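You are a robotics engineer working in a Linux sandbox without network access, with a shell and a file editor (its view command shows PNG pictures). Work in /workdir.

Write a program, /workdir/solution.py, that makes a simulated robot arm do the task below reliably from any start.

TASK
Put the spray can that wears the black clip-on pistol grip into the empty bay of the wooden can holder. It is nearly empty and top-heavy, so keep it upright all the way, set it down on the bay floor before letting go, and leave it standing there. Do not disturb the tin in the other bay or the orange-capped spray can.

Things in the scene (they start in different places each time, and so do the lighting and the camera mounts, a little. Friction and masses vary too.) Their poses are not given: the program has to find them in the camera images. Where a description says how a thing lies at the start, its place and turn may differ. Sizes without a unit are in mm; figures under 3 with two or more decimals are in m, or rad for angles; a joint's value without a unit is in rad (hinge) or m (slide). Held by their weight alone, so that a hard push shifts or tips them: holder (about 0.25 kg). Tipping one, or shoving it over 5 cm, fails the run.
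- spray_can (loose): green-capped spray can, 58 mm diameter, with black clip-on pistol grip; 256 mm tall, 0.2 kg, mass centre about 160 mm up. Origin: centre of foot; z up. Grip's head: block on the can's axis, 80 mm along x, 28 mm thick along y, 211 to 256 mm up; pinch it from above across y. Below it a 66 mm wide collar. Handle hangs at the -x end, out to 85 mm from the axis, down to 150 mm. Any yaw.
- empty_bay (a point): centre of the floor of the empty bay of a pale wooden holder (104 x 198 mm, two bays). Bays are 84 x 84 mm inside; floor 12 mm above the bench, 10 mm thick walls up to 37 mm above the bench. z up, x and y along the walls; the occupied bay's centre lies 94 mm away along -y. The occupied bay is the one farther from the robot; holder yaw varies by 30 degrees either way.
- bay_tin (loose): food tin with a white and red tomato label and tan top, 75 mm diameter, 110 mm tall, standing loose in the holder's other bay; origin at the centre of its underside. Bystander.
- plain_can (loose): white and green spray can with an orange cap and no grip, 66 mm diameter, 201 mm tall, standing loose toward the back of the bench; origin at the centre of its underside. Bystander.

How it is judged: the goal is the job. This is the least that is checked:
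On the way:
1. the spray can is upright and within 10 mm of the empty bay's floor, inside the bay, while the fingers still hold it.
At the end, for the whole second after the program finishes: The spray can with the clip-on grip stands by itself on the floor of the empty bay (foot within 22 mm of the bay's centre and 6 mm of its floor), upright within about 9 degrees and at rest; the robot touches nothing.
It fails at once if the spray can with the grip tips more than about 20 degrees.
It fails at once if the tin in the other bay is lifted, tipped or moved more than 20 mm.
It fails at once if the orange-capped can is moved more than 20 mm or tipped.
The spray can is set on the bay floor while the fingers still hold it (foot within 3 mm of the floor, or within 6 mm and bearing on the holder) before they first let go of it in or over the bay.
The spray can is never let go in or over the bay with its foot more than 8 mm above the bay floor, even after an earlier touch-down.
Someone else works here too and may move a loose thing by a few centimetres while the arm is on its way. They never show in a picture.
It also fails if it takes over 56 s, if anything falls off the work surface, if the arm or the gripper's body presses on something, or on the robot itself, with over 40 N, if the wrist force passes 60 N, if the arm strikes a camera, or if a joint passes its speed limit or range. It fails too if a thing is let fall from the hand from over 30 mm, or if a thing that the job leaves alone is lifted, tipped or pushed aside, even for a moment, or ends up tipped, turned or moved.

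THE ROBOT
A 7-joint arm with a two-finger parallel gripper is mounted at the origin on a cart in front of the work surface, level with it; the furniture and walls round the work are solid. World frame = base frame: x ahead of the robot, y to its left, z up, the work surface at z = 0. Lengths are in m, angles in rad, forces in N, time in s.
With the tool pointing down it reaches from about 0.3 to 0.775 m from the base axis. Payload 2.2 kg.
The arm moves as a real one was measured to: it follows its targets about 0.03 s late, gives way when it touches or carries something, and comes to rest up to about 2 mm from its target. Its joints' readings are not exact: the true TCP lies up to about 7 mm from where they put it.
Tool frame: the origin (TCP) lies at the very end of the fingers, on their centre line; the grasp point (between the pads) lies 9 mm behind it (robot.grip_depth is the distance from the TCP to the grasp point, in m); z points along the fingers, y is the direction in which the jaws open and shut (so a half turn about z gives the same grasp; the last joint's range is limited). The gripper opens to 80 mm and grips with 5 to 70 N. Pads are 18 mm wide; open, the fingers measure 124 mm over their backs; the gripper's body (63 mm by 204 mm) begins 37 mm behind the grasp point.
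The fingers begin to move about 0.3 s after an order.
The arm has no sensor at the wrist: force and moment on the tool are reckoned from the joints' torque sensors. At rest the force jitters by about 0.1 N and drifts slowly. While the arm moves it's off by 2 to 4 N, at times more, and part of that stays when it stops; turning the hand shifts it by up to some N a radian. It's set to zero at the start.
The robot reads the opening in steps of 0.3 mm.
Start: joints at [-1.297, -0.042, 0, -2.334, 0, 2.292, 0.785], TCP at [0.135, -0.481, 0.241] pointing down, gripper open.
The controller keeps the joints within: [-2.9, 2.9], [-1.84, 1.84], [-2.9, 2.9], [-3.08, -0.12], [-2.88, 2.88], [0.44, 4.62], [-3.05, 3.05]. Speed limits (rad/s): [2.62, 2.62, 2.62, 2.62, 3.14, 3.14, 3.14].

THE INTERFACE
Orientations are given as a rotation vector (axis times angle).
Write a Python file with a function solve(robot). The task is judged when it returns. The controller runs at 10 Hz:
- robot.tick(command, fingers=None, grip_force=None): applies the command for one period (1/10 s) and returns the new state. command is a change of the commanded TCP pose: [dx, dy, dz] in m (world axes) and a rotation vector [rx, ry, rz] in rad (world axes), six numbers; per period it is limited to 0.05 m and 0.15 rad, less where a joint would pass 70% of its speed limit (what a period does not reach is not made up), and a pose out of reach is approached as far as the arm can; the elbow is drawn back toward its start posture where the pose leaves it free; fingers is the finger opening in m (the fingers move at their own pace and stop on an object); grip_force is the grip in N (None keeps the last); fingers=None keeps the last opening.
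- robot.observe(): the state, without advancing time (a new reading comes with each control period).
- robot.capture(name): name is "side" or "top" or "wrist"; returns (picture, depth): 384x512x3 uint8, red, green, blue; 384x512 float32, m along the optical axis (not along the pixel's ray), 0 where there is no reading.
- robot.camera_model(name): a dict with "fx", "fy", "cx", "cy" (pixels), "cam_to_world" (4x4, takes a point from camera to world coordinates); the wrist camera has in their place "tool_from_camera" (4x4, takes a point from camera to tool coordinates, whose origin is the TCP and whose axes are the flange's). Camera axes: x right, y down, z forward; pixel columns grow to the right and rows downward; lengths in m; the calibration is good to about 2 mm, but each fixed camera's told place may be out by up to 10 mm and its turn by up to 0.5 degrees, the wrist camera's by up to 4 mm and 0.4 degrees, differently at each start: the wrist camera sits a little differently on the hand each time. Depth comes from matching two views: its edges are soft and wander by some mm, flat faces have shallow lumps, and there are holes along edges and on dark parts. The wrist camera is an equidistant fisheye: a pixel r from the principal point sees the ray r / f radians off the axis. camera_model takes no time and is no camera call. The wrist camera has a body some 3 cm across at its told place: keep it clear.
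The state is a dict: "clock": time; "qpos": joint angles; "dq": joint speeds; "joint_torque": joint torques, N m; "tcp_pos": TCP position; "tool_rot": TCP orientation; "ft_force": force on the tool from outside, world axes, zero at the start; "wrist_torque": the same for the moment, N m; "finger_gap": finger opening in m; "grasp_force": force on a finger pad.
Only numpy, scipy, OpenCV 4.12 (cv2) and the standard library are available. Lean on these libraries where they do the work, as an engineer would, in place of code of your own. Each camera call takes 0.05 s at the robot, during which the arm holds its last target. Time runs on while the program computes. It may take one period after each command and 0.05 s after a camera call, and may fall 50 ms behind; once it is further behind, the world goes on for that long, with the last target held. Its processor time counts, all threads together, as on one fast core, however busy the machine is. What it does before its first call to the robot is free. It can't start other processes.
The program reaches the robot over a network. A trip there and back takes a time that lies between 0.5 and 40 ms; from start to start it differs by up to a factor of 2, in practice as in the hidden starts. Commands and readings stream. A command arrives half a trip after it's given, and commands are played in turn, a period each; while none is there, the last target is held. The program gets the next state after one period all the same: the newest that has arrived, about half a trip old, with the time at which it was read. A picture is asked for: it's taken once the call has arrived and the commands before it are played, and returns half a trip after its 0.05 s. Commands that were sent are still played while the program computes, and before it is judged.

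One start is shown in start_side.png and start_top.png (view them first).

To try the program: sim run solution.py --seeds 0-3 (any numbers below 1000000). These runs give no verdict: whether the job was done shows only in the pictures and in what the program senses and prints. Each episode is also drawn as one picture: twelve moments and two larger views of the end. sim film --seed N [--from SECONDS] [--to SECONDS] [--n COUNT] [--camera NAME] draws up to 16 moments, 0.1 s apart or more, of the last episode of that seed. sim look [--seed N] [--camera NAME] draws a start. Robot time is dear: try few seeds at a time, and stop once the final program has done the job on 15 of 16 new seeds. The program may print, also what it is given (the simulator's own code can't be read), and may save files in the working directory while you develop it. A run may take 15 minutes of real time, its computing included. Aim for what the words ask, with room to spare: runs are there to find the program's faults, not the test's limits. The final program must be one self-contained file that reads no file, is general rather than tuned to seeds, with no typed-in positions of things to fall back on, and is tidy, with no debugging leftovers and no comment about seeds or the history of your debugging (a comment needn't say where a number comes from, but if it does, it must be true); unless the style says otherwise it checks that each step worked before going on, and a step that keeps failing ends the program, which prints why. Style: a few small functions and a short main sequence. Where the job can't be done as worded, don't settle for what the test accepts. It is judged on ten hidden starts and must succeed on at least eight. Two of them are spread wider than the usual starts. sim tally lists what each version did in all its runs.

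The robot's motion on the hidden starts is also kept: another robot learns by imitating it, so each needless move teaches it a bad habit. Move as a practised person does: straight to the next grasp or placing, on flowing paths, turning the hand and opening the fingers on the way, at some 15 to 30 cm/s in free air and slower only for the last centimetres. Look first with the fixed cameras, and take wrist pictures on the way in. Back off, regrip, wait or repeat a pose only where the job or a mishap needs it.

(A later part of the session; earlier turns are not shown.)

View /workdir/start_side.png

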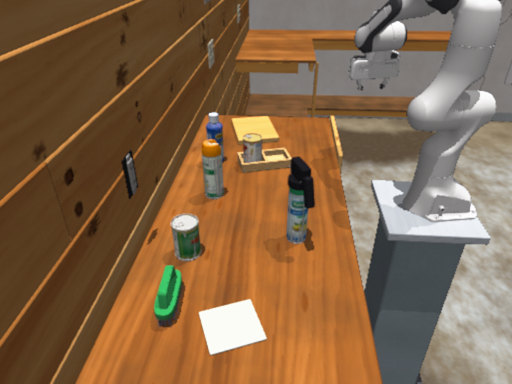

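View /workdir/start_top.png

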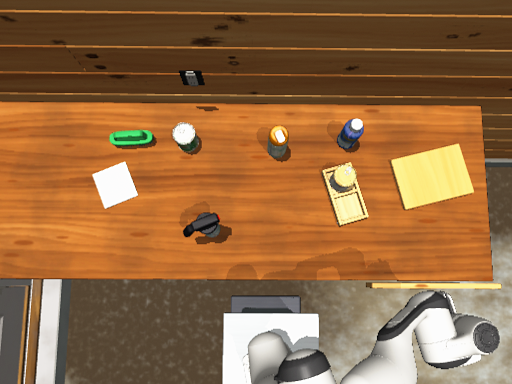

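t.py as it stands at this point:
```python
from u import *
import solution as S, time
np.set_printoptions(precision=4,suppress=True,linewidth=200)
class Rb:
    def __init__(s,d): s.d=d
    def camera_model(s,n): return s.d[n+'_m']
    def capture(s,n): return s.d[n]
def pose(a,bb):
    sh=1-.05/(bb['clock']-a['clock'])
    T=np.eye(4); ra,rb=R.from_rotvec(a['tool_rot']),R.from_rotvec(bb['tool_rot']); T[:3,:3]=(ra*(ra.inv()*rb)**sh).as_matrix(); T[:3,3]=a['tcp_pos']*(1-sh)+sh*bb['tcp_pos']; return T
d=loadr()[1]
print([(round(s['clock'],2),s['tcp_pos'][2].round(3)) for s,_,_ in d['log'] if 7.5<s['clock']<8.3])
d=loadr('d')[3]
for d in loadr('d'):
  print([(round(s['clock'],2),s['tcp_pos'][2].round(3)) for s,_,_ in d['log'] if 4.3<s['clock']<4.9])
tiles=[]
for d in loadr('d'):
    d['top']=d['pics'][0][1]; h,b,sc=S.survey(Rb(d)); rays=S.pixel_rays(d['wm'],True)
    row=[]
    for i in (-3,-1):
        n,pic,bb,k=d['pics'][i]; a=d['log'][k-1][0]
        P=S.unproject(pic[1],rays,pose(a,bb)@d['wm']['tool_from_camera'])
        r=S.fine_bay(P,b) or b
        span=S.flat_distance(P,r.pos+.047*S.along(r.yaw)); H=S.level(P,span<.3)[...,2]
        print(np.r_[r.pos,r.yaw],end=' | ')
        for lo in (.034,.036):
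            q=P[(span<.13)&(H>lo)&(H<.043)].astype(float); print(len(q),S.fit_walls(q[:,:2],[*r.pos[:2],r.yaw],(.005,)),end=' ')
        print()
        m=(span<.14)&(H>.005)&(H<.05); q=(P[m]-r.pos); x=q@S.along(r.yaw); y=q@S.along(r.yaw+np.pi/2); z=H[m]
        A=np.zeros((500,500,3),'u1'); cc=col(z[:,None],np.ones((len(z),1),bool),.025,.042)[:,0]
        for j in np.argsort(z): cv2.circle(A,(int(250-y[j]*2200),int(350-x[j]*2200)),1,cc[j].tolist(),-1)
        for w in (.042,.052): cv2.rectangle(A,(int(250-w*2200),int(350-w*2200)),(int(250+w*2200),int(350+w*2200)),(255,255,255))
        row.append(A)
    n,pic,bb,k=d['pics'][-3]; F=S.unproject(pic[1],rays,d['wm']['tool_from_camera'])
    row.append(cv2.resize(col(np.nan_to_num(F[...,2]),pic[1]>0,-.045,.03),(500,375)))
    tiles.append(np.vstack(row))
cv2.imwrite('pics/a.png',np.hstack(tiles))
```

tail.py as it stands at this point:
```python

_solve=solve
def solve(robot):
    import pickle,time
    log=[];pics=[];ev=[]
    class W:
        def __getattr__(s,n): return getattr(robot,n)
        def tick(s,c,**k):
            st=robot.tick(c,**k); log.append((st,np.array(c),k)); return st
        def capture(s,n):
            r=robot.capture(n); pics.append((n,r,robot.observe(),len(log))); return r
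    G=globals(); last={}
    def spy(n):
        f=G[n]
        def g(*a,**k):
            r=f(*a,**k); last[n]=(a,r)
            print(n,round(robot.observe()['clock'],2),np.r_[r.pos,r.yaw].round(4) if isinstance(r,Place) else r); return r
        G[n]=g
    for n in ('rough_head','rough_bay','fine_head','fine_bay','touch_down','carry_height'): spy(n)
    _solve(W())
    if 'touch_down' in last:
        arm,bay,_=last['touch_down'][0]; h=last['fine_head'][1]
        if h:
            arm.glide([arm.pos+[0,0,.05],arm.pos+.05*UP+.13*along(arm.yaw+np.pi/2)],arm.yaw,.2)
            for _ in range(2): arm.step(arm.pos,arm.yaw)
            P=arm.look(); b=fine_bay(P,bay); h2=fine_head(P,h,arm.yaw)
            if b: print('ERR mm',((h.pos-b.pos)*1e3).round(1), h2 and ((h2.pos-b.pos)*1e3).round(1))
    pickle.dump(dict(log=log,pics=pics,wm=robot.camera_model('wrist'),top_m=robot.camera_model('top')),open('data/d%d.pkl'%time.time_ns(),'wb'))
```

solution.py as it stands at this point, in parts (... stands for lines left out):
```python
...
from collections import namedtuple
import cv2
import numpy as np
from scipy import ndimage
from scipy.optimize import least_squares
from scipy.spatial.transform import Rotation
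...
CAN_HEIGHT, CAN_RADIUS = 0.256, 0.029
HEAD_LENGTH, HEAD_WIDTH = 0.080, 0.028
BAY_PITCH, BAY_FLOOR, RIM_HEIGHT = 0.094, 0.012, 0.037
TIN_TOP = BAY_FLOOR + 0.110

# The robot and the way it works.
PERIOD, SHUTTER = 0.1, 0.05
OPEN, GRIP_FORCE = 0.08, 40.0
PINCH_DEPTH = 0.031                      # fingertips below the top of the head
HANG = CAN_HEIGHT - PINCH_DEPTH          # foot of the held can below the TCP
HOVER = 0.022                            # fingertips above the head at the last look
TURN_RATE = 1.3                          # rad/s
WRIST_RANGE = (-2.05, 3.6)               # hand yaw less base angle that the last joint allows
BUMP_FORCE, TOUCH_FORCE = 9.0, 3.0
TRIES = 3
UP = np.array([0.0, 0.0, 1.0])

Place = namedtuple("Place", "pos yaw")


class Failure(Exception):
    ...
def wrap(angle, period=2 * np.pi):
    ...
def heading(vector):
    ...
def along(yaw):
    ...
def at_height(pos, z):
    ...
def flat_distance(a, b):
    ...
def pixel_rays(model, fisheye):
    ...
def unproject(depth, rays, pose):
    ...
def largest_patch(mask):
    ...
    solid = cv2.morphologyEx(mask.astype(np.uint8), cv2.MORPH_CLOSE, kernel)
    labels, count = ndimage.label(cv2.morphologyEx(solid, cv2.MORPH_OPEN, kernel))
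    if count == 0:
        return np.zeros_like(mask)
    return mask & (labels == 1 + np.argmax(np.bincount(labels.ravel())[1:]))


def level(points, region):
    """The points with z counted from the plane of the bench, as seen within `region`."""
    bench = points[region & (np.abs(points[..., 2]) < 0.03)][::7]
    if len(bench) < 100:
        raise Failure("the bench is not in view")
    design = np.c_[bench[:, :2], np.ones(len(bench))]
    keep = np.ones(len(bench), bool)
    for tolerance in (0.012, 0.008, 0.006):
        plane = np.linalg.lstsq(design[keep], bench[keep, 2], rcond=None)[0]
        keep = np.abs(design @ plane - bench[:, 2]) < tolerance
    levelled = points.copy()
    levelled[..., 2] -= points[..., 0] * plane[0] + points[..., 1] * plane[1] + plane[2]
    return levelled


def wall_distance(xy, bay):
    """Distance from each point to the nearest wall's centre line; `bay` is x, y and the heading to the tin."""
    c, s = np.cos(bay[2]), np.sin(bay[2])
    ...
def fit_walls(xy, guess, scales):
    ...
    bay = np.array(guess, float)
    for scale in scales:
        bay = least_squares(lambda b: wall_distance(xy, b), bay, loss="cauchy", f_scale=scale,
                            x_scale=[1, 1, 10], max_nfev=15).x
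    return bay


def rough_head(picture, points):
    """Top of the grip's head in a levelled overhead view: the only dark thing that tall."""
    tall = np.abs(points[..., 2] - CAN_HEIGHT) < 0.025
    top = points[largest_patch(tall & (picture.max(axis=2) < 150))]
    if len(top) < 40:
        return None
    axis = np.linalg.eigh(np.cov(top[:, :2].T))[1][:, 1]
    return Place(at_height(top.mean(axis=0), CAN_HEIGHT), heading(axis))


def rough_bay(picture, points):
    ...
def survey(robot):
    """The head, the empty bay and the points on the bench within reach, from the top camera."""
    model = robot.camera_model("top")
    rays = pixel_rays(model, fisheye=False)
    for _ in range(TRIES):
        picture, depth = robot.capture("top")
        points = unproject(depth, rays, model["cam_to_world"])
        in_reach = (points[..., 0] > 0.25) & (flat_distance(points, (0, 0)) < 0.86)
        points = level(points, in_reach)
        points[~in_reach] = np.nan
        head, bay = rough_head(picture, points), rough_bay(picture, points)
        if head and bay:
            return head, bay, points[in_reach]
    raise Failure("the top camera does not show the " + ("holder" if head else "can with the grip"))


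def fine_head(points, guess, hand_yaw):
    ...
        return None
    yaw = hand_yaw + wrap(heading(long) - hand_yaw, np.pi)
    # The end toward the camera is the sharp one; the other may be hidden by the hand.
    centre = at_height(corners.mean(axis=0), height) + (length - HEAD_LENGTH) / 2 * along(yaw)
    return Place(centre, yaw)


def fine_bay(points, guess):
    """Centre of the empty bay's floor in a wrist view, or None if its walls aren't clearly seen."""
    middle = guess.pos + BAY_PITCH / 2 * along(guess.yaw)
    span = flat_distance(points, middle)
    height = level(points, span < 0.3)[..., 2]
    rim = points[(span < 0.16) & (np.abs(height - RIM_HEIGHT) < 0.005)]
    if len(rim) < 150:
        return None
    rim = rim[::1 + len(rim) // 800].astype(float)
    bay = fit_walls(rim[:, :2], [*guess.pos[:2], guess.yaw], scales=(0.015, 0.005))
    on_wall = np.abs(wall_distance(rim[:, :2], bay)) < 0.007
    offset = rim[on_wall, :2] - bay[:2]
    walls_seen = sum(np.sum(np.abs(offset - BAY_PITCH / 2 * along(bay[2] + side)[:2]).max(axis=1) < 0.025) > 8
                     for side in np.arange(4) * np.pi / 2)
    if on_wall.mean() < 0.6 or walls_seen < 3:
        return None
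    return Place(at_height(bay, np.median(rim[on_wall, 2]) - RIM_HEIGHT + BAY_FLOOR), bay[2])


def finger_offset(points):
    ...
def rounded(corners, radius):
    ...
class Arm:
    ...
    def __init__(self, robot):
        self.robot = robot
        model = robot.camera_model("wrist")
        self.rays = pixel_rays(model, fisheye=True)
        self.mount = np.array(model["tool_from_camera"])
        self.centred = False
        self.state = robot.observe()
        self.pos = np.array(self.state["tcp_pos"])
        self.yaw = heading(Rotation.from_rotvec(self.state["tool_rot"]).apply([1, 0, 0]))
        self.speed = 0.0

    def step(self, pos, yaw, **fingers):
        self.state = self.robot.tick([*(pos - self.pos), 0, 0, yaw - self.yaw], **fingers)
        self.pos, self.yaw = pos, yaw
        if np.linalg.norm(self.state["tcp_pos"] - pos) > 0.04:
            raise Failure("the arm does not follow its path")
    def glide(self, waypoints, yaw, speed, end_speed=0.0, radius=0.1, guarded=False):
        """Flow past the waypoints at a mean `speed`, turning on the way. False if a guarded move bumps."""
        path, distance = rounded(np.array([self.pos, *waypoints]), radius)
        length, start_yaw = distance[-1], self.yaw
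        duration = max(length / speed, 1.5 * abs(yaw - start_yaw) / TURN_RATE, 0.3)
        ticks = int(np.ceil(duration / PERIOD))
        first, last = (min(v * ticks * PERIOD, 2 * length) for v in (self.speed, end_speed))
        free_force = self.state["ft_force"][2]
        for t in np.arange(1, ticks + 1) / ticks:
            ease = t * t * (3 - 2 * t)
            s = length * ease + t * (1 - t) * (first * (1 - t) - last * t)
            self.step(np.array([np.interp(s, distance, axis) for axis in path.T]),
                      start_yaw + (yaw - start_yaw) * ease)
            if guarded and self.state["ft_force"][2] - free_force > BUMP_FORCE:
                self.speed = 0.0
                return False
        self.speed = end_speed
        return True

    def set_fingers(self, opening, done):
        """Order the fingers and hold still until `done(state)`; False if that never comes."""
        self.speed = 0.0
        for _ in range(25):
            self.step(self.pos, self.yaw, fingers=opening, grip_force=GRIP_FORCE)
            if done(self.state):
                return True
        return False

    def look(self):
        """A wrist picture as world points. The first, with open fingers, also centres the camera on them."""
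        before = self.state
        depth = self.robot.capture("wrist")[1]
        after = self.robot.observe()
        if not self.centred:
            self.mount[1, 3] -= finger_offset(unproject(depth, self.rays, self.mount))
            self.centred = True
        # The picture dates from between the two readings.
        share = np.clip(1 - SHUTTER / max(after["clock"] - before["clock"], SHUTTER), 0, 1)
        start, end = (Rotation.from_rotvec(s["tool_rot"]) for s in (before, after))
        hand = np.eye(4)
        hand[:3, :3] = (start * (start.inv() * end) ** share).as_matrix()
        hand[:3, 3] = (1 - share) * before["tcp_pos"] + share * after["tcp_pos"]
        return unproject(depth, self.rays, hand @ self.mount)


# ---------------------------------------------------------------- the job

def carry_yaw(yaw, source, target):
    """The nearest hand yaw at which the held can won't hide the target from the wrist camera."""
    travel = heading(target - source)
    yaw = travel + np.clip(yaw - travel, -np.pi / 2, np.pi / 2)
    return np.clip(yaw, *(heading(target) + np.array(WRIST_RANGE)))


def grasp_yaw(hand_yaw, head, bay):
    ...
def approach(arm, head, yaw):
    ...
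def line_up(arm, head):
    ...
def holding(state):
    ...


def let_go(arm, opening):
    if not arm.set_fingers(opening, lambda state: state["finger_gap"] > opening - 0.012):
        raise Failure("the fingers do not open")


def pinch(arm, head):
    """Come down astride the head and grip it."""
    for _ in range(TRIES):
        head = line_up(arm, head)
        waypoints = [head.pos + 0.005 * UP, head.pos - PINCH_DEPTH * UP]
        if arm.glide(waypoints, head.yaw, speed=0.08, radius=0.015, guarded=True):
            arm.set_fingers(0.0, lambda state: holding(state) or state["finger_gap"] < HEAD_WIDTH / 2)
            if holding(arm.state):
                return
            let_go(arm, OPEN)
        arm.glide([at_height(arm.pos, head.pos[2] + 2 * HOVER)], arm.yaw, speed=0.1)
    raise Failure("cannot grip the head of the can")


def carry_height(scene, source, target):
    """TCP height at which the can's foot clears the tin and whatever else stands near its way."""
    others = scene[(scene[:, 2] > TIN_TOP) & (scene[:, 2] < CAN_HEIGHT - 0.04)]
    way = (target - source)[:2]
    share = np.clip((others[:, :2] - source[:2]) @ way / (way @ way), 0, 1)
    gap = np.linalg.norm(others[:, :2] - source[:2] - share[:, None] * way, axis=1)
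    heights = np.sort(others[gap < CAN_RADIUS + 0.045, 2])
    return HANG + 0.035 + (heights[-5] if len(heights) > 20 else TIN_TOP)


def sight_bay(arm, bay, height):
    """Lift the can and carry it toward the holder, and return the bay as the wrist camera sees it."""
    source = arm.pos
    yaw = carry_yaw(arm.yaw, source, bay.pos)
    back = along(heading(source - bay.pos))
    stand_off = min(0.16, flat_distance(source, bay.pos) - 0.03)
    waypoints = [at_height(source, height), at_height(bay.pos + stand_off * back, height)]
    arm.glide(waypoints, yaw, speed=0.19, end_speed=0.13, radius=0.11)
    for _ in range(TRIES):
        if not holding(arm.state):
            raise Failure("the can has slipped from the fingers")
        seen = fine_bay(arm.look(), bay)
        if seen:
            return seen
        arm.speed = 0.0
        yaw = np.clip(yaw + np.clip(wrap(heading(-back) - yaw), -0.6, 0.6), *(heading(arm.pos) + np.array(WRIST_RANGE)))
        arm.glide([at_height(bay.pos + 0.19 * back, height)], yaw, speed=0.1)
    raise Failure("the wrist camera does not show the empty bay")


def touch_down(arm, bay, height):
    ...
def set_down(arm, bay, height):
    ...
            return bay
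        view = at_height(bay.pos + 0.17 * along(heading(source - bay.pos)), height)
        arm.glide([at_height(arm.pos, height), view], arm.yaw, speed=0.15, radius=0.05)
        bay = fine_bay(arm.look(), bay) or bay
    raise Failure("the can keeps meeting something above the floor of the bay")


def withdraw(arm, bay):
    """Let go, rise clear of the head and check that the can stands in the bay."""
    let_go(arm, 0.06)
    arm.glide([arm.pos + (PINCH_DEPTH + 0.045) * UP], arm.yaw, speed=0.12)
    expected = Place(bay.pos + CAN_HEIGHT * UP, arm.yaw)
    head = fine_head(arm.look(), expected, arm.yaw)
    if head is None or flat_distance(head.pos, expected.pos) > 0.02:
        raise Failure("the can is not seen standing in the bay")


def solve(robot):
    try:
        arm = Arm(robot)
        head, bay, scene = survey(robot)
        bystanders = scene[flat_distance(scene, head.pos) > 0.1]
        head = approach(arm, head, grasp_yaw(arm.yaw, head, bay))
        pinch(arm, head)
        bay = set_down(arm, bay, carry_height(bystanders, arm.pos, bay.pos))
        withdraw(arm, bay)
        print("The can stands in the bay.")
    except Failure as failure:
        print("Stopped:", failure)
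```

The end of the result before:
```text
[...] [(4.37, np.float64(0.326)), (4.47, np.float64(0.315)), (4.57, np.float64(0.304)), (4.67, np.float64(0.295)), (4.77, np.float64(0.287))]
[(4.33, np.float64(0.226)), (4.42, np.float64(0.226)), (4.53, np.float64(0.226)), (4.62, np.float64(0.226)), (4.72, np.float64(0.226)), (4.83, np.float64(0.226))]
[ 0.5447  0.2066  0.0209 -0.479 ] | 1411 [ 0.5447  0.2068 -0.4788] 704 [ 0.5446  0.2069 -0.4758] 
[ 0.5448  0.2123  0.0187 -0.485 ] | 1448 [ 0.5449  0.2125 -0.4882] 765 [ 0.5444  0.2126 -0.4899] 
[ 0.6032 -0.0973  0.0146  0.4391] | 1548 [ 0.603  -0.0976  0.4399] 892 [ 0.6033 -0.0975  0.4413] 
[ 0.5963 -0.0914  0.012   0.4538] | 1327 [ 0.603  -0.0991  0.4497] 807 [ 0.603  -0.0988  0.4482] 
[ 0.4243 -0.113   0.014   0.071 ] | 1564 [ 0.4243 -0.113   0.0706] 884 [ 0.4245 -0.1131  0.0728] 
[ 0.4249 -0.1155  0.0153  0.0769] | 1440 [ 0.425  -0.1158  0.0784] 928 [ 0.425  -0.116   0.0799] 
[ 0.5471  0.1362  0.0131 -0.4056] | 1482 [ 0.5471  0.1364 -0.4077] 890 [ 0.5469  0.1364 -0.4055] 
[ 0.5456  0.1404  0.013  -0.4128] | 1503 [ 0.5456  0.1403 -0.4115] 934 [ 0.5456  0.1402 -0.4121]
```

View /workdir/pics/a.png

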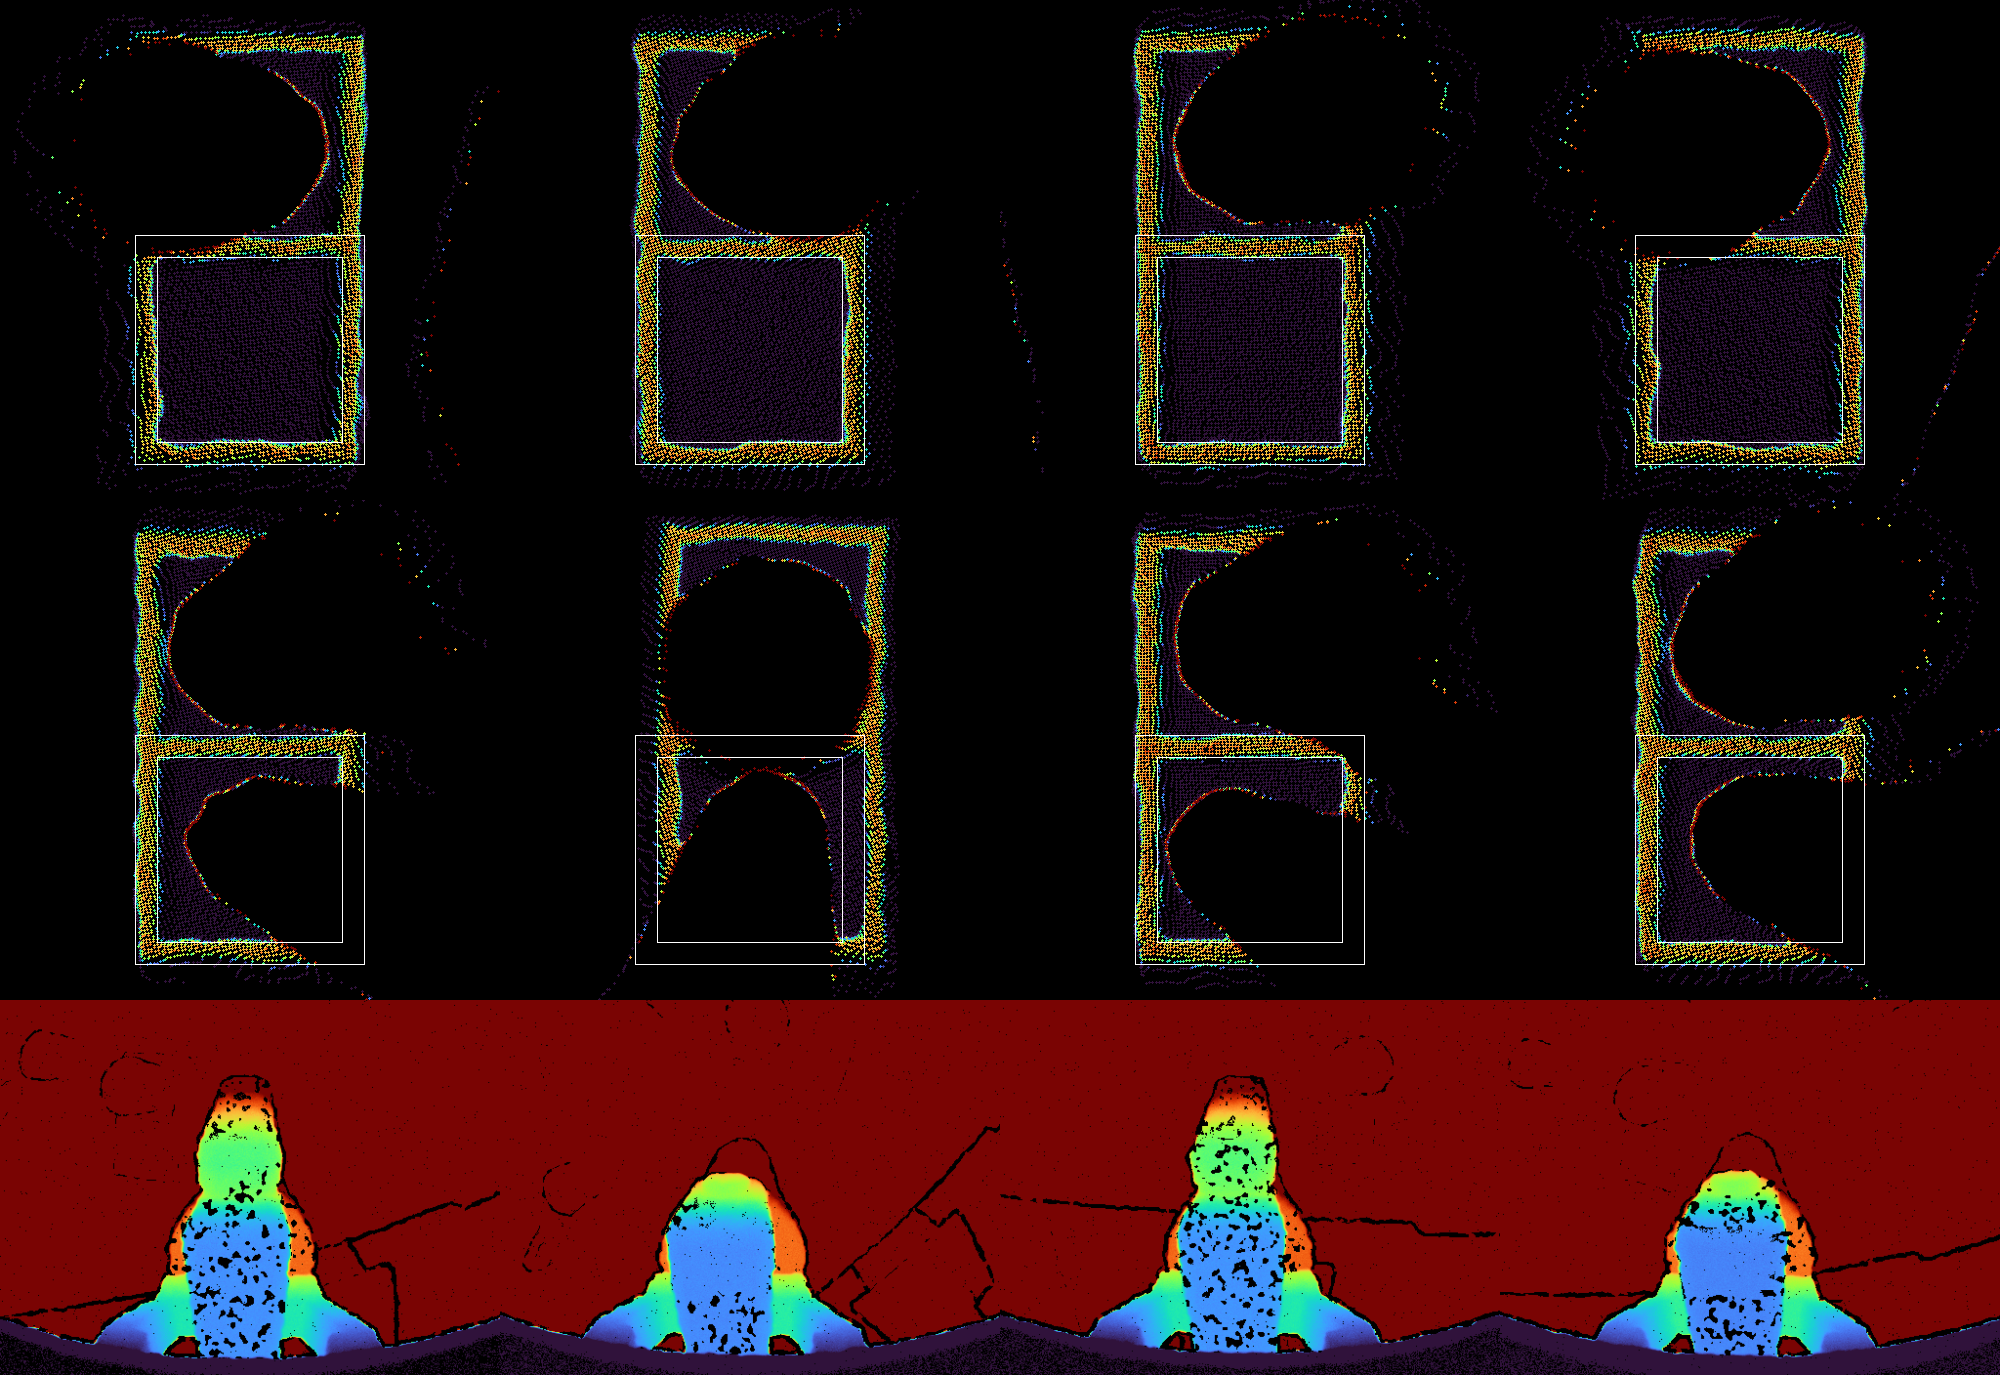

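```bash
cd /workdir; cat > t2.py <<'E'
exec(open('t.py').read().split('d=loadr()[1]')[0])
for d in loadr():
    h,b,sc=S.survey(Rb(d)); rays=S.pixel_rays(d['wm'],True); res=[]
    for i in (2,6,7,8,9,10):
        pic,a,bb,k=d['pics'][i]; T=pose(a,bb)@d['wm']['tool_from_camera']; P=S.unproject(pic[1],rays,T)
        try: r=S.fine_bay(P,b)
        except S.Failure: continue
        if not r: continue
        tin=r.pos+.094*S.along(r.yaw); m=S.largest_patch((S.flat_distance(P,tin)<.05)&(abs(P[...,2]-r.pos[2]-.11)<.005))
        c,rad=cv2.minEnclosingCircle(P[m][:,:2]*1000)
        bench=P[(S.flat_distance(P,r.pos)<.25)&(abs(P[...,2]-r.pos[2]+.012)<.007)]; pl=np.linalg.lstsq(np.c_[bench[:,:2],np.ones(len(bench))],bench[:,2],rcond=None)[0]
        res.append(np.r_[(T[:2,3]-r.pos[:2]),r.pos*1000,c,rad,pl[:2]*1000])
    res=np.array(res); res[:,2:7]-=res[-1,2:7]; print(res.round(2))
E
python t2.py
```

```text
[[  -0.11   -0.51   -0.12   -8.19    1.24   -3.42   -4.67   39.2    12.74    4.12]
 [  -0.1    -0.51    0.51   -9.97    0.32 -626.3  -167.24    0.     12.83    3.62]
 [  -0.06   -0.38   -0.89   -6.05    1.09    3.03   -4.59   39.16   12.76    5.82]
 [  -0.02   -0.26   -1.46   -4.48    0.95    0.81   -2.83   37.5    12.71    7.92]
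 [   0.02   -0.15    0.03   -1.23    0.04    0.45   -0.29   37.01   12.      8.95]
 [   0.03   -0.1     0.      0.      0.      0.      0.     36.62   11.58   10.36]]
[[-0.01  0.4  -2.68  4.86 -5.34 -6.37 28.86 23.75  3.07 11.58]
 [ 0.02  0.27 -3.16  5.49 -3.69 -2.51  4.56 37.78  3.26 12.39]
 [ 0.03  0.16 -1.74  4.26 -2.22 -0.87  3.69 37.56  4.52 12.08]
 [ 0.06  0.05 -0.32  1.43 -0.66 -0.49  1.77 36.7   5.68  8.9 ]
 [ 0.07  0.    0.    0.    0.    0.    0.   37.46  6.65  7.42]]
[[  0.     0.18  -2.62   3.13  -2.   -21.12  18.3   22.71   8.57   9.22]
 [  0.01   0.11  -1.46   1.58  -1.35  -1.78  -0.28  37.53   9.08   9.33]
 [  0.02   0.03  -0.83   0.4   -0.42  -0.05  -1.19  37.7    9.62   7.52]
 [  0.03  -0.     0.     0.     0.     0.     0.    37.31  10.26   6.92]]
[[  0.02  -0.34  -0.02  -4.19  -1.05   1.23  -1.57  39.54   8.95  -2.43]
 [  0.02  -0.34   0.65  -4.01  -0.66  -2.19 -14.55  33.12   8.94  -2.03]
 [  0.03  -0.26   0.46  -1.1   -0.53   1.59   0.04  38.36   9.2   -0.47]
 [  0.05  -0.17   0.3   -1.34  -0.32  -0.04  -0.81  37.52   8.4    0.85]
 [  0.06  -0.09  -0.23  -0.52  -0.17   0.76  -0.38  37.69   8.2    1.48]
 [  0.07  -0.06   0.     0.     0.     0.     0.    36.76   7.97   2.42]]
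```

```bash
cd /workdir; cat > ed.py <<'E'
import re
s=open('solution.py').read()
def fn(name,new,ind=''):
    global s
    m=re.search(r'^'+ind+r'def '+name+r'\(.*?(?=\n\n'+('\n' if not ind else '(?:\n|'+ind+'def )')+r'|\Z)',s,re.S|re.M)
    s=s[:m.start()]+new.strip('\n')+s[m.end():]
def rep(a,b):
    global s
    assert s.count(a)==1,a
    s=s.replace(a,b)
rep('HOVER = 0.022 ','HOVER = 0.018 ')
rep('BUMP_FORCE, TOUCH_FORCE = 9.0, 3.0','BUMP_FORCE, TOUCH_FORCE = 7.0, 3.5')
fn('largest_patch','''
def patches(mask):
    """Labels for the connected parts of a mask, bridging small holes and dropping thin fringes."""
    kernel = np.ones((3, 3), np.uint8)
    solid = cv2.morphologyEx(mask.astype(np.uint8), cv2.MORPH_CLOSE, kernel)
    return ndimage.label(cv2.morphologyEx(solid, cv2.MORPH_OPEN, kernel))[0] * mask


def largest_patch(mask):
    labels = patches(mask)
    return labels == 1 + np.argmax(np.bincount(labels.ravel(), minlength=2)[1:])
''')
fn('level','''
def level(points, region):
    """Each point's height over the plane of the bench, as seen within `region`, and that plane's slope."""
    bench = points[region & (np.abs(points[..., 2]) < 0.03)][::7]
    if len(bench) < 100:
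        raise Failure("the bench is not in view")
    design = np.c_[bench[:, :2], np.ones(len(bench))]
    keep = np.ones(len(bench), bool)
    for tolerance in (0.012, 0.008, 0.006):
        plane = np.linalg.lstsq(design[keep], bench[keep, 2], rcond=None)[0]
        keep = np.abs(design @ plane - bench[:, 2]) < tolerance
    return points[..., 2] - points[..., 0] * plane[0] - points[..., 1] * plane[1] - plane[2], plane[:2]
''')
fn('rough_head','''
def rough_head(points):
    """Top of the grip's head in a levelled overhead view: nothing else within reach is that tall."""
    top = points[largest_patch(np.abs(points[..., 2] - CAN_HEIGHT) < 0.025)]
    if len(top) < 40:
        return None
    axis = np.linalg.eigh(np.cov(top[:, :2].T))[1][:, 1]
    return Place(at_height(top.mean(axis=0), CAN_HEIGHT), heading(axis))
''')
fn('rough_bay','''
def rough_bay(points):
    """The empty bay in a levelled overhead view: the best ring of walls on the near side of a tin."""
    z = points[..., 2]
    lids = patches(np.abs(z - TIN_TOP) < 0.02)
    low = points[(z > 0.017) & (z < 0.05)][:, :2]
    most, best = 80, None
    for label in 1 + np.flatnonzero(np.bincount(lids.ravel())[1:] > 120):
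        tin = points[lids == label].mean(axis=0)
        span = flat_distance(low, tin)
        rim = low[(span > 0.055) & (span < 0.17)]
        for yaw in np.radians(np.arange(-70, 71, 4)):
            bay = at_height(tin - BAY_PITCH * along(yaw), BAY_FLOOR)
            votes = np.sum(np.abs(wall_distance(rim, [*bay[:2], yaw])) < 0.008)
            if votes > most:
                most, best = votes, Place(bay, yaw)
    return best
''')
rep('''        picture, depth = robot.capture("top")
        points = unproject(depth, rays, model["cam_to_world"])''','''        points = unproject(robot.capture("top")[1], rays, model["cam_to_world"])''')
rep('< 0.86)\n        points = level(points, in_reach)','< 0.84)\n        points[..., 2] = level(points, in_reach)[0]')
rep('rough_head(picture, points), rough_bay(picture, points)','rough_head(points), rough_bay(points)')
rep('def fine_bay(points, guess):','def fine_bay(points, guess, hand):')
rep('height = level(points, span < 0.3)[..., 2]','height, slope = level(points, span < 0.3)')
rep('''    return Place(at_height(bay, np.median(rim[on_wall, 2]) - RIM_HEIGHT + BAY_FLOOR), bay[2])
''','''    floor = at_height(bay, np.median(rim[on_wall, 2]) - RIM_HEIGHT + BAY_FLOOR)
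    # The bench is level, so any slope is an error in the view: turn it out about the hand.
    reach = floor - hand
    return Place(floor + np.r_[slope * reach[2], -slope @ reach[:2]], bay[2])


def grip_offset(points, hand, yaw):
    """How far ahead of the fingers, along the hand's x, the held can's axis lies."""
    near = points[np.abs(points[..., 2] - hand[2] - PINCH_DEPTH) < 0.008] - hand
    strip = near[(np.abs(near @ along(yaw + np.pi / 2)) < 0.008) & (flat_distance(near, (0, 0)) < 0.08)]
    if len(strip) < 200:
        return 0.0
    top = strip[np.abs(strip[:, 2] - np.median(strip[:, 2])) < 0.004]
    return np.percentile(top @ along(yaw), 99) - HEAD_LENGTH / 2
''')
rep('''        self.speed = 0.0

    def step(self, pos, yaw, **fingers):
        self.state = self.robot.tick([*(pos - self.pos), 0, 0, yaw - self.yaw], **fingers)
''','''        self.speed = 0.0
        self.opening = OPEN
        self.viewpoint = self.pos

    def step(self, pos, yaw):
        self.state = self.robot.tick([*(pos - self.pos), 0, 0, yaw - self.yaw], self.opening, GRIP_FORCE)
''')
fn('set_fingers','''
    def hold_until(self, done):
        """Hold still until `done(state)`; False if that never comes."""
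        self.speed = 0.0
        for _ in range(25):
            self.step(self.pos, self.yaw)
            if done(self.state):
                return True
        return False
''','    ')
rep('''        hand[:3, 3] = (1 - share)''','''        hand[:3, 3] = self.viewpoint = (1 - share)''')
rep('''    if not arm.set_fingers(opening, lambda''','''    arm.opening = opening
    if not arm.hold_until(lambda''')
fn('pinch','''
def pinch(arm, head):
    """Come down astride the head and grip it."""
    for _ in range(TRIES):
        head = line_up(arm, head)
        waypoints = [head.pos + 0.005 * UP, head.pos - 0.015 * UP]
        if arm.glide(waypoints, head.yaw, speed=0.08, end_speed=0.07, radius=0.015, guarded=True):
            arm.opening = 0.0       # the fingers start late, just as the hand arrives
            arm.glide([head.pos - PINCH_DEPTH * UP], head.yaw, speed=0.06)
            arm.hold_until(lambda state: holding(state) or state["finger_gap"] < HEAD_WIDTH / 2)
            if holding(arm.state):
                return
            let_go(arm, OPEN)
        arm.glide([at_height(arm.pos, head.pos[2] + 2 * HOVER)], arm.yaw, speed=0.1)
    raise Failure("cannot grip the head of the can")
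''')
i=s.index('def sight_bay'); j=s.index('def withdraw')
s=s[:i]+'''def sight_bay(arm, bay, source, height):
    """Carry the can up and toward the holder. Returns the bay as seen on the way, and the TCP that seats the can."""
    travel = heading(bay.pos - source)
    yaw = carry_yaw(arm.yaw, source, bay.pos)
    stand_off = min(0.16, flat_distance(source, bay.pos) - 0.03)
    view = at_height(bay.pos - stand_off * along(travel), height)
    arm.glide([at_height(arm.pos, height), view], yaw, speed=0.19, end_speed=0.13, radius=0.11)
    for _ in range(TRIES):
        if not holding(arm.state):
            raise Failure("the can has slipped from the fingers")
        points = arm.look()
        seen = fine_bay(points, bay, arm.viewpoint)
        if seen:
            return seen, seen.pos + HANG * UP - grip_offset(points, arm.viewpoint, yaw) * along(yaw)
        arm.speed = 0.0
        yaw = within_wrist_range(yaw + np.clip(travel - yaw, -0.6, 0.6), bay.pos)
        arm.glide([at_height(bay.pos - 0.19 * along(travel), height)], yaw, speed=0.1)
    raise Failure("the wrist camera does not show the empty bay")


def touch_down(arm, seated):
    """Lower the can into the bay until it bears on something. True if that is the floor."""
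    waypoints = [at_height(seated, arm.pos[2]), seated + 0.037 * UP]
    if not (arm.glide(waypoints, arm.yaw, speed=0.16, end_speed=0.06, radius=0.08, guarded=True)
            and arm.glide([seated + 0.01 * UP], arm.yaw, speed=0.04, end_speed=0.02, guarded=True)):
        return False
    arm.speed = 0.0
    forces = [arm.state["ft_force"][2]]
    while arm.pos[2] > seated[2] - 0.015:
        arm.step(arm.pos - 0.002 * UP, arm.yaw)
        forces.append(arm.state["ft_force"][2])
        if forces[-1] - min(forces[-5:]) > TOUCH_FORCE:
            return True
    raise Failure("the can does not meet the floor of the bay")


def set_down(arm, bay, height):
    """Stand the held can on the bay floor, backing off to look again if it meets something else first."""
    source = arm.pos
    for _ in range(TRIES):
        bay, seated = sight_bay(arm, bay, source, height)
        if touch_down(arm, seated):
            return bay
        arm.glide([arm.pos + 0.06 * UP], arm.yaw, speed=0.1, end_speed=0.1)
    raise Failure("the can keeps meeting something above the floor of the bay")


'''+s[j:]
rep('''def carry_yaw(''','''def within_wrist_range(yaw, pos):
    return np.clip(yaw, heading(pos) + WRIST_RANGE[0], heading(pos) + WRIST_RANGE[1])


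def carry_yaw(''')
rep('''    yaw = travel + np.clip(yaw - travel, -np.pi / 2, np.pi / 2)
    return np.clip(yaw, *(heading(target) + np.array(WRIST_RANGE)))''','''    return within_wrist_range(travel + np.clip(yaw - travel, -np.pi / 2, np.pi / 2), target)''')
rep('head.pos) > 0.1]','head.pos) > 0.13]')
open('solution.py','w').write(s)
E
python ed.py; cat > t3.py <<'E'
exec(open('t.py').read().split('d=loadr()[1]')[0])
src=open('solution.py').read().replace("    return best\n","    print(V); return best\n").replace("    most, best = 80, None","    most, best = 80, None; V={}").replace("            if votes > most:","            V[int(label)]=max(V.get(label,0),int(votes))\n            if votes > most:")
G={}; exec(src,G)
for d in load():
    h,b,sc=G['survey'](Rb(d)); P=cloud(d['top'][1],d['top_m']); w=P[(abs(P[...,2]-.256)<.025)&(P[...,0]>.8)&(d['top'][1]>0)]
    print('   ',h.pos,b.pos,round(b.yaw,2),'wall r',np.hypot(w[:,0],w[:,1]).min().round(3))
for d in loadr('d'):
    n,pic,bb,k=d['pics'][-3]; a=d['log'][k-1][0]; T=pose(a,bb)
    print(S.grip_offset(S.unproject(pic[1],S.pixel_rays(d['wm'],True),T@d['wm']['tool_from_camera']),T[:3,3],np.arctan2(T[1,0],T[0,0])))
E
python t3.py
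```

```text
{5: 336}
    [ 0.3994 -0.2525  0.256 ] [0.5471 0.209  0.012 ] -0.52 wall r 0.889
{1: 0, 4: 334}
    [ 0.5032 -0.1851  0.256 ] [0.5553 0.1392 0.012 ] -0.38 wall r 0.891
{2: 20, 4: 323}
    [0.5431 0.2159 0.256 ] [ 0.5937 -0.0919  0.012 ] 0.45 wall r 0.878
{1: 24, 4: 417}
    [0.3428 0.29   0.256 ] [ 0.4225 -0.1287  0.012 ] 0.1 wall r 0.884
{2: 9, 4: 432}
    [ 0.5591 -0.0927  0.256 ] [0.4344 0.2138 0.012 ] -0.45 wall r 0.874
{1: 64, 5: 381}
    [ 0.5458 -0.2609  0.256 ] [0.5022 0.2434 0.012 ] -0.1 wall r 0.885
{4: 391}
    [0.559  0.1714 0.256 ] [ 0.4618 -0.2319  0.012 ] -0.17 wall r 0.879
{1: 8, 4: 482}
    [0.4308 0.1568 0.256 ] [ 0.3817 -0.2739  0.012 ] -0.24 wall r 0.884
{1: 61, 4: 373}
    [ 0.4215 -0.2485  0.256 ] [0.4601 0.2838 0.012 ] 0.24 wall r 0.883
{2: 415, 3: 153}
    [ 0.4464 -0.1614  0.256 ] [0.6452 0.1854 0.012 ] -0.38 wall r 0.885
{2: 14, 3: 364}
    [0.5133 0.2488 0.256 ] [ 0.6417 -0.0679  0.012 ] 0.31 wall r 0.893
{1: 59, 5: 456}
    [ 0.5929 -0.2129  0.256 ] [0.4516 0.168  0.012 ] -0.45 wall r 0.869
-0.0008180284932762932
-0.00130700253474305
-0.0005497803324952741
-0.0006687481077177204
```

```bash
cd /workdir; python - <<'E'
s=open('tail.py').read()
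s=s.replace("'carry_height')","'carry_height','grip_offset')").replace("arm,bay,_=last['touch_down'][0];","arm,seat=last['touch_down'][0]; bay=last['fine_bay'][1];").replace("b=fine_bay(P,bay)","b=fine_bay(P,bay,arm.viewpoint)")
s=s.replace("print(n,round(robot.observe()['clock'],2),","print(n,round(robot.observe()['clock'],2),'z',round(robot.observe()['tcp_pos'][2],4),")
s=s.replace("            arm.glide([arm.pos+[0,0,.05]","            print('head-bay',((h.pos-bay.pos)*1e3).round(1),'seat z',seat[2].round(4))\n            arm.glide([arm.pos+[0,0,.05]")
s=s.replace("    import pickle,time","    import pickle,time; np.set_printoptions(suppress=True)")
open('tail.py','w').write(s)
E
cat solution.py tail.py > dev.py; sim run dev.py --seeds 3-10 | grep -v -e rough_ -e drawn
```

```text
seed 3: stopped at 0.14 s: the program stopped with an error, or used up its computing time (0.14 s, 0.05 s of it while the program computed)
  peaks (forces smoothed over 0.04 s; joint_speed as a share of its limit): {'wrist_N': 0.04, 'joint_speed': 0.0}
  printed:
    Traceback (most recent call last):
      File "/workdir/dev.py", line 486, in solve
        _solve(W())
        ~~~~~~^^^^^
      File "/workdir/dev.py", line 460, in solve
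        head = approach(arm, head, grasp_yaw(arm.yaw, head, bay))
      File "/workdir/dev.py", line 340, in approach
        arm.glide(waypoints, yaw, speed=0.23, end_speed=0.13, radius=0.2)
        ~~~~~~~~~^^^^^^^^^^^^^^^^^^^^^^^^^^^^^^^^^^^^^^^^^^^^^^^^^^^^^^^^
      File "/workdir/dev.py", line 275, in glide
        self.step(np.array([np.interp(s, distance, axis) for axis in path.T]),
        ~~~~~~~~~^^^^^^^^^^^^^^^^^^^^^^^^^^^^^^^^^^^^^^^^^^^^^^^^^^^^^^^^^^^^^
      File "/workdir/dev.py", line 259, in step
        self.state = self.robot.tick([*(pos - self.pos), 0, 0, yaw - self.yaw], self.opening, GRIP_FORCE)
                     ~~~~~~~~~~~~~~~^^^^^^^^^^^^^^^^^^^^^^^^^^^^^^^^^^^^^^^^^^^^^^^^^^^^^^^^^^^^^^^^^^^^^
    TypeError: solve.<locals>.W.tick() takes 2 positional arguments but 4 were given
seed 4: stopped at 0.07 s: the program stopped with an error, or used up its computing time (0.07 s)
  peaks (forces smoothed over 0.04 s; joint_speed as a share of its limit): {'wrist_N': 0.04, 'joint_speed': 0.0}
  printed:
    Traceback (most recent call last):
      File "/workdir/dev.py", line 486, in solve
        _solve(W())
        ~~~~~~^^^^^
      File "/workdir/dev.py", line 460, in solve
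        head = approach(arm, head, grasp_yaw(arm.yaw, head, bay))
      File "/workdir/dev.py", line 340, in approach
        arm.glide(waypoints, yaw, speed=0.23, end_speed=0.13, radius=0.2)
        ~~~~~~~~~^^^^^^^^^^^^^^^^^^^^^^^^^^^^^^^^^^^^^^^^^^^^^^^^^^^^^^^^
      File "/workdir/dev.py", line 275, in glide
        self.step(np.array([np.interp(s, distance, axis) for axis in path.T]),
        ~~~~~~~~~^^^^^^^^^^^^^^^^^^^^^^^^^^^^^^^^^^^^^^^^^^^^^^^^^^^^^^^^^^^^^
      File "/workdir/dev.py", line 259, in step
        self.state = self.robot.tick([*(pos - self.pos), 0, 0, yaw - self.yaw], self.opening, GRIP_FORCE)
                     ~~~~~~~~~~~~~~~^^^^^^^^^^^^^^^^^^^^^^^^^^^^^^^^^^^^^^^^^^^^^^^^^^^^^^^^^^^^^^^^^^^^^
    TypeError: solve.<locals>.W.tick() takes 2 positional arguments but 4 were given
seed 5: stopped at 0.14 s: the program stopped with an error, or used up its computing time (0.14 s, 0.07 s of it while the program computed)
  peaks (forces smoothed over 0.04 s; joint_speed as a share of its limit): {'wrist_N': 0.04, 'joint_speed': 0.0}
  printed:
    Traceback (most recent call last):
      File "/workdir/dev.py", line 486, in solve
        _solve(W())
        ~~~~~~^^^^^
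      File "/workdir/dev.py", line 460, in solve
        head = approach(arm, head, grasp_yaw(arm.yaw, head, bay))
      File "/workdir/dev.py", line 340, in approach
        arm.glide(waypoints, yaw, speed=0.23, end_speed=0.13, radius=0.2)
        ~~~~~~~~~^^^^^^^^^^^^^^^^^^^^^^^^^^^^^^^^^^^^^^^^^^^^^^^^^^^^^^^^
      File "/workdir/dev.py", line 275, in glide
        self.step(np.array([np.interp(s, distance, axis) for axis in path.T]),
        ~~~~~~~~~^^^^^^^^^^^^^^^^^^^^^^^^^^^^^^^^^^^^^^^^^^^^^^^^^^^^^^^^^^^^^
      File "/workdir/dev.py", line 259, in step
        self.state = self.robot.tick([*(pos - self.pos), 0, 0, yaw - self.yaw], self.opening, GRIP_FORCE)
                     ~~~~~~~~~~~~~~~^^^^^^^^^^^^^^^^^^^^^^^^^^^^^^^^^^^^^^^^^^^^^^^^^^^^^^^^^^^^^^^^^^^^^
    TypeError: solve.<locals>.W.tick() takes 2 positional arguments but 4 were given
seed 6: stopped at 0.07 s: the program stopped with an error, or used up its computing time (0.07 s)
  peaks (forces smoothed over 0.04 s; joint_speed as a share of its limit): {'wrist_N': 0.04, 'joint_speed': 0.0}
  printed:
    Traceback (most recent call last):
      File "/workdir/dev.py", line 486, in solve
        _solve(W())
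        ~~~~~~^^^^^
      File "/workdir/dev.py", line 460, in solve
        head = approach(arm, head, grasp_yaw(arm.yaw, head, bay))
      File "/workdir/dev.py", line 340, in approach
        arm.glide(waypoints, yaw, speed=0.23, end_speed=0.13, radius=0.2)
        ~~~~~~~~~^^^^^^^^^^^^^^^^^^^^^^^^^^^^^^^^^^^^^^^^^^^^^^^^^^^^^^^^
      File "/workdir/dev.py", line 275, in glide
        self.step(np.array([np.interp(s, distance, axis) for axis in path.T]),
        ~~~~~~~~~^^^^^^^^^^^^^^^^^^^^^^^^^^^^^^^^^^^^^^^^^^^^^^^^^^^^^^^^^^^^^
      File "/workdir/dev.py", line 259, in step
        self.state = self.robot.tick([*(pos - self.pos), 0, 0, yaw - self.yaw], self.opening, GRIP_FORCE)
                     ~~~~~~~~~~~~~~~^^^^^^^^^^^^^^^^^^^^^^^^^^^^^^^^^^^^^^^^^^^^^^^^^^^^^^^^^^^^^^^^^^^^^
    TypeError: solve.<locals>.W.tick() takes 2 positional arguments but 4 were given
seed 7: stopped at 0.15 s: the program stopped with an error, or used up its computing time (0.15 s, 0.07 s of it while the program computed)
  peaks (forces smoothed over 0.04 s; joint_speed as a share of its limit): {'wrist_N': 0.04, 'joint_speed': 0.0}
  printed:
    Traceback (most recent call last):
      File "/workdir/dev.py", line 486, in solve
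        _solve(W())
        ~~~~~~^^^^^
      File "/workdir/dev.py", line 460, in solve
        head = approach(arm, head, grasp_yaw(arm.yaw, head, bay))
      File "/workdir/dev.py", line 340, in approach
        arm.glide(waypoints, yaw, speed=0.23, end_speed=0.13, radius=0.2)
        ~~~~~~~~~^^^^^^^^^^^^^^^^^^^^^^^^^^^^^^^^^^^^^^^^^^^^^^^^^^^^^^^^
      File "/workdir/dev.py", line 275, in glide
        self.step(np.array([np.interp(s, distance, axis) for axis in path.T]),
        ~~~~~~~~~^^^^^^^^^^^^^^^^^^^^^^^^^^^^^^^^^^^^^^^^^^^^^^^^^^^^^^^^^^^^^
      File "/workdir/dev.py", line 259, in step
        self.state = self.robot.tick([*(pos - self.pos), 0, 0, yaw - self.yaw], self.opening, GRIP_FORCE)
                     ~~~~~~~~~~~~~~~^^^^^^^^^^^^^^^^^^^^^^^^^^^^^^^^^^^^^^^^^^^^^^^^^^^^^^^^^^^^^^^^^^^^^
    TypeError: solve.<locals>.W.tick() takes 2 positional arguments but 4 were given
seed 8: stopped at 0.14 s: the program stopped with an error, or used up its computing time (0.14 s, 0.06 s of it while the program computed)
  peaks (forces smoothed over 0.04 s; joint_speed as a share of its limit): {'wrist_N': 0.04, 'joint_speed': 0.0}
  printed:
    Traceback (most recent call last):
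      File "/workdir/dev.py", line 486, in solve
        _solve(W())
        ~~~~~~^^^^^
      File "/workdir/dev.py", line 460, in solve
        head = approach(arm, head, grasp_yaw(arm.yaw, head, bay))
      File "/workdir/dev.py", line 340, in approach
        arm.glide(waypoints, yaw, speed=0.23, end_speed=0.13, radius=0.2)
        ~~~~~~~~~^^^^^^^^^^^^^^^^^^^^^^^^^^^^^^^^^^^^^^^^^^^^^^^^^^^^^^^^
      File "/workdir/dev.py", line 275, in glide
        self.step(np.array([np.interp(s, distance, axis) for axis in path.T]),
        ~~~~~~~~~^^^^^^^^^^^^^^^^^^^^^^^^^^^^^^^^^^^^^^^^^^^^^^^^^^^^^^^^^^^^^
      File "/workdir/dev.py", line 259, in step
        self.state = self.robot.tick([*(pos - self.pos), 0, 0, yaw - self.yaw], self.opening, GRIP_FORCE)
                     ~~~~~~~~~~~~~~~^^^^^^^^^^^^^^^^^^^^^^^^^^^^^^^^^^^^^^^^^^^^^^^^^^^^^^^^^^^^^^^^^^^^^
    TypeError: solve.<locals>.W.tick() takes 2 positional arguments but 4 were given
seed 9: stopped at 0.07 s: the program stopped with an error, or used up its computing time (0.07 s)
  peaks (forces smoothed over 0.04 s; joint_speed as a share of its limit): {'wrist_N': 0.04, 'joint_speed': 0.0}
  printed:
    Traceback (most recent call last):
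      File "/workdir/dev.py", line 486, in solve
        _solve(W())
        ~~~~~~^^^^^
      File "/workdir/dev.py", line 460, in solve
        head = approach(arm, head, grasp_yaw(arm.yaw, head, bay))
      File "/workdir/dev.py", line 340, in approach
        arm.glide(waypoints, yaw, speed=0.23, end_speed=0.13, radius=0.2)
        ~~~~~~~~~^^^^^^^^^^^^^^^^^^^^^^^^^^^^^^^^^^^^^^^^^^^^^^^^^^^^^^^^
      File "/workdir/dev.py", line 275, in glide
        self.step(np.array([np.interp(s, distance, axis) for axis in path.T]),
        ~~~~~~~~~^^^^^^^^^^^^^^^^^^^^^^^^^^^^^^^^^^^^^^^^^^^^^^^^^^^^^^^^^^^^^
      File "/workdir/dev.py", line 259, in step
        self.state = self.robot.tick([*(pos - self.pos), 0, 0, yaw - self.yaw], self.opening, GRIP_FORCE)
                     ~~~~~~~~~~~~~~~^^^^^^^^^^^^^^^^^^^^^^^^^^^^^^^^^^^^^^^^^^^^^^^^^^^^^^^^^^^^^^^^^^^^^
    TypeError: solve.<locals>.W.tick() takes 2 positional arguments but 4 were given
seed 10: stopped at 0.08 s: the program stopped with an error, or used up its computing time (0.08 s)
  peaks (forces smoothed over 0.04 s; joint_speed as a share of its limit): {'wrist_N': 0.04, 'joint_speed': 0.0}
  printed:
    Traceback (most recent call last):
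      File "/workdir/dev.py", line 486, in solve
        _solve(W())
        ~~~~~~^^^^^
      File "/workdir/dev.py", line 460, in solve
        head = approach(arm, head, grasp_yaw(arm.yaw, head, bay))
      File "/workdir/dev.py", line 340, in approach
        arm.glide(waypoints, yaw, speed=0.23, end_speed=0.13, radius=0.2)
        ~~~~~~~~~^^^^^^^^^^^^^^^^^^^^^^^^^^^^^^^^^^^^^^^^^^^^^^^^^^^^^^^^
      File "/workdir/dev.py", line 275, in glide
        self.step(np.array([np.interp(s, distance, axis) for axis in path.T]),
        ~~~~~~~~~^^^^^^^^^^^^^^^^^^^^^^^^^^^^^^^^^^^^^^^^^^^^^^^^^^^^^^^^^^^^^
      File "/workdir/dev.py", line 259, in step
        self.state = self.robot.tick([*(pos - self.pos), 0, 0, yaw - self.yaw], self.opening, GRIP_FORCE)
                     ~~~~~~~~~~~~~~~^^^^^^^^^^^^^^^^^^^^^^^^^^^^^^^^^^^^^^^^^^^^^^^^^^^^^^^^^^^^^^^^^^^^^
    TypeError: solve.<locals>.W.tick() takes 2 positional arguments but 4 were given
8 run
```

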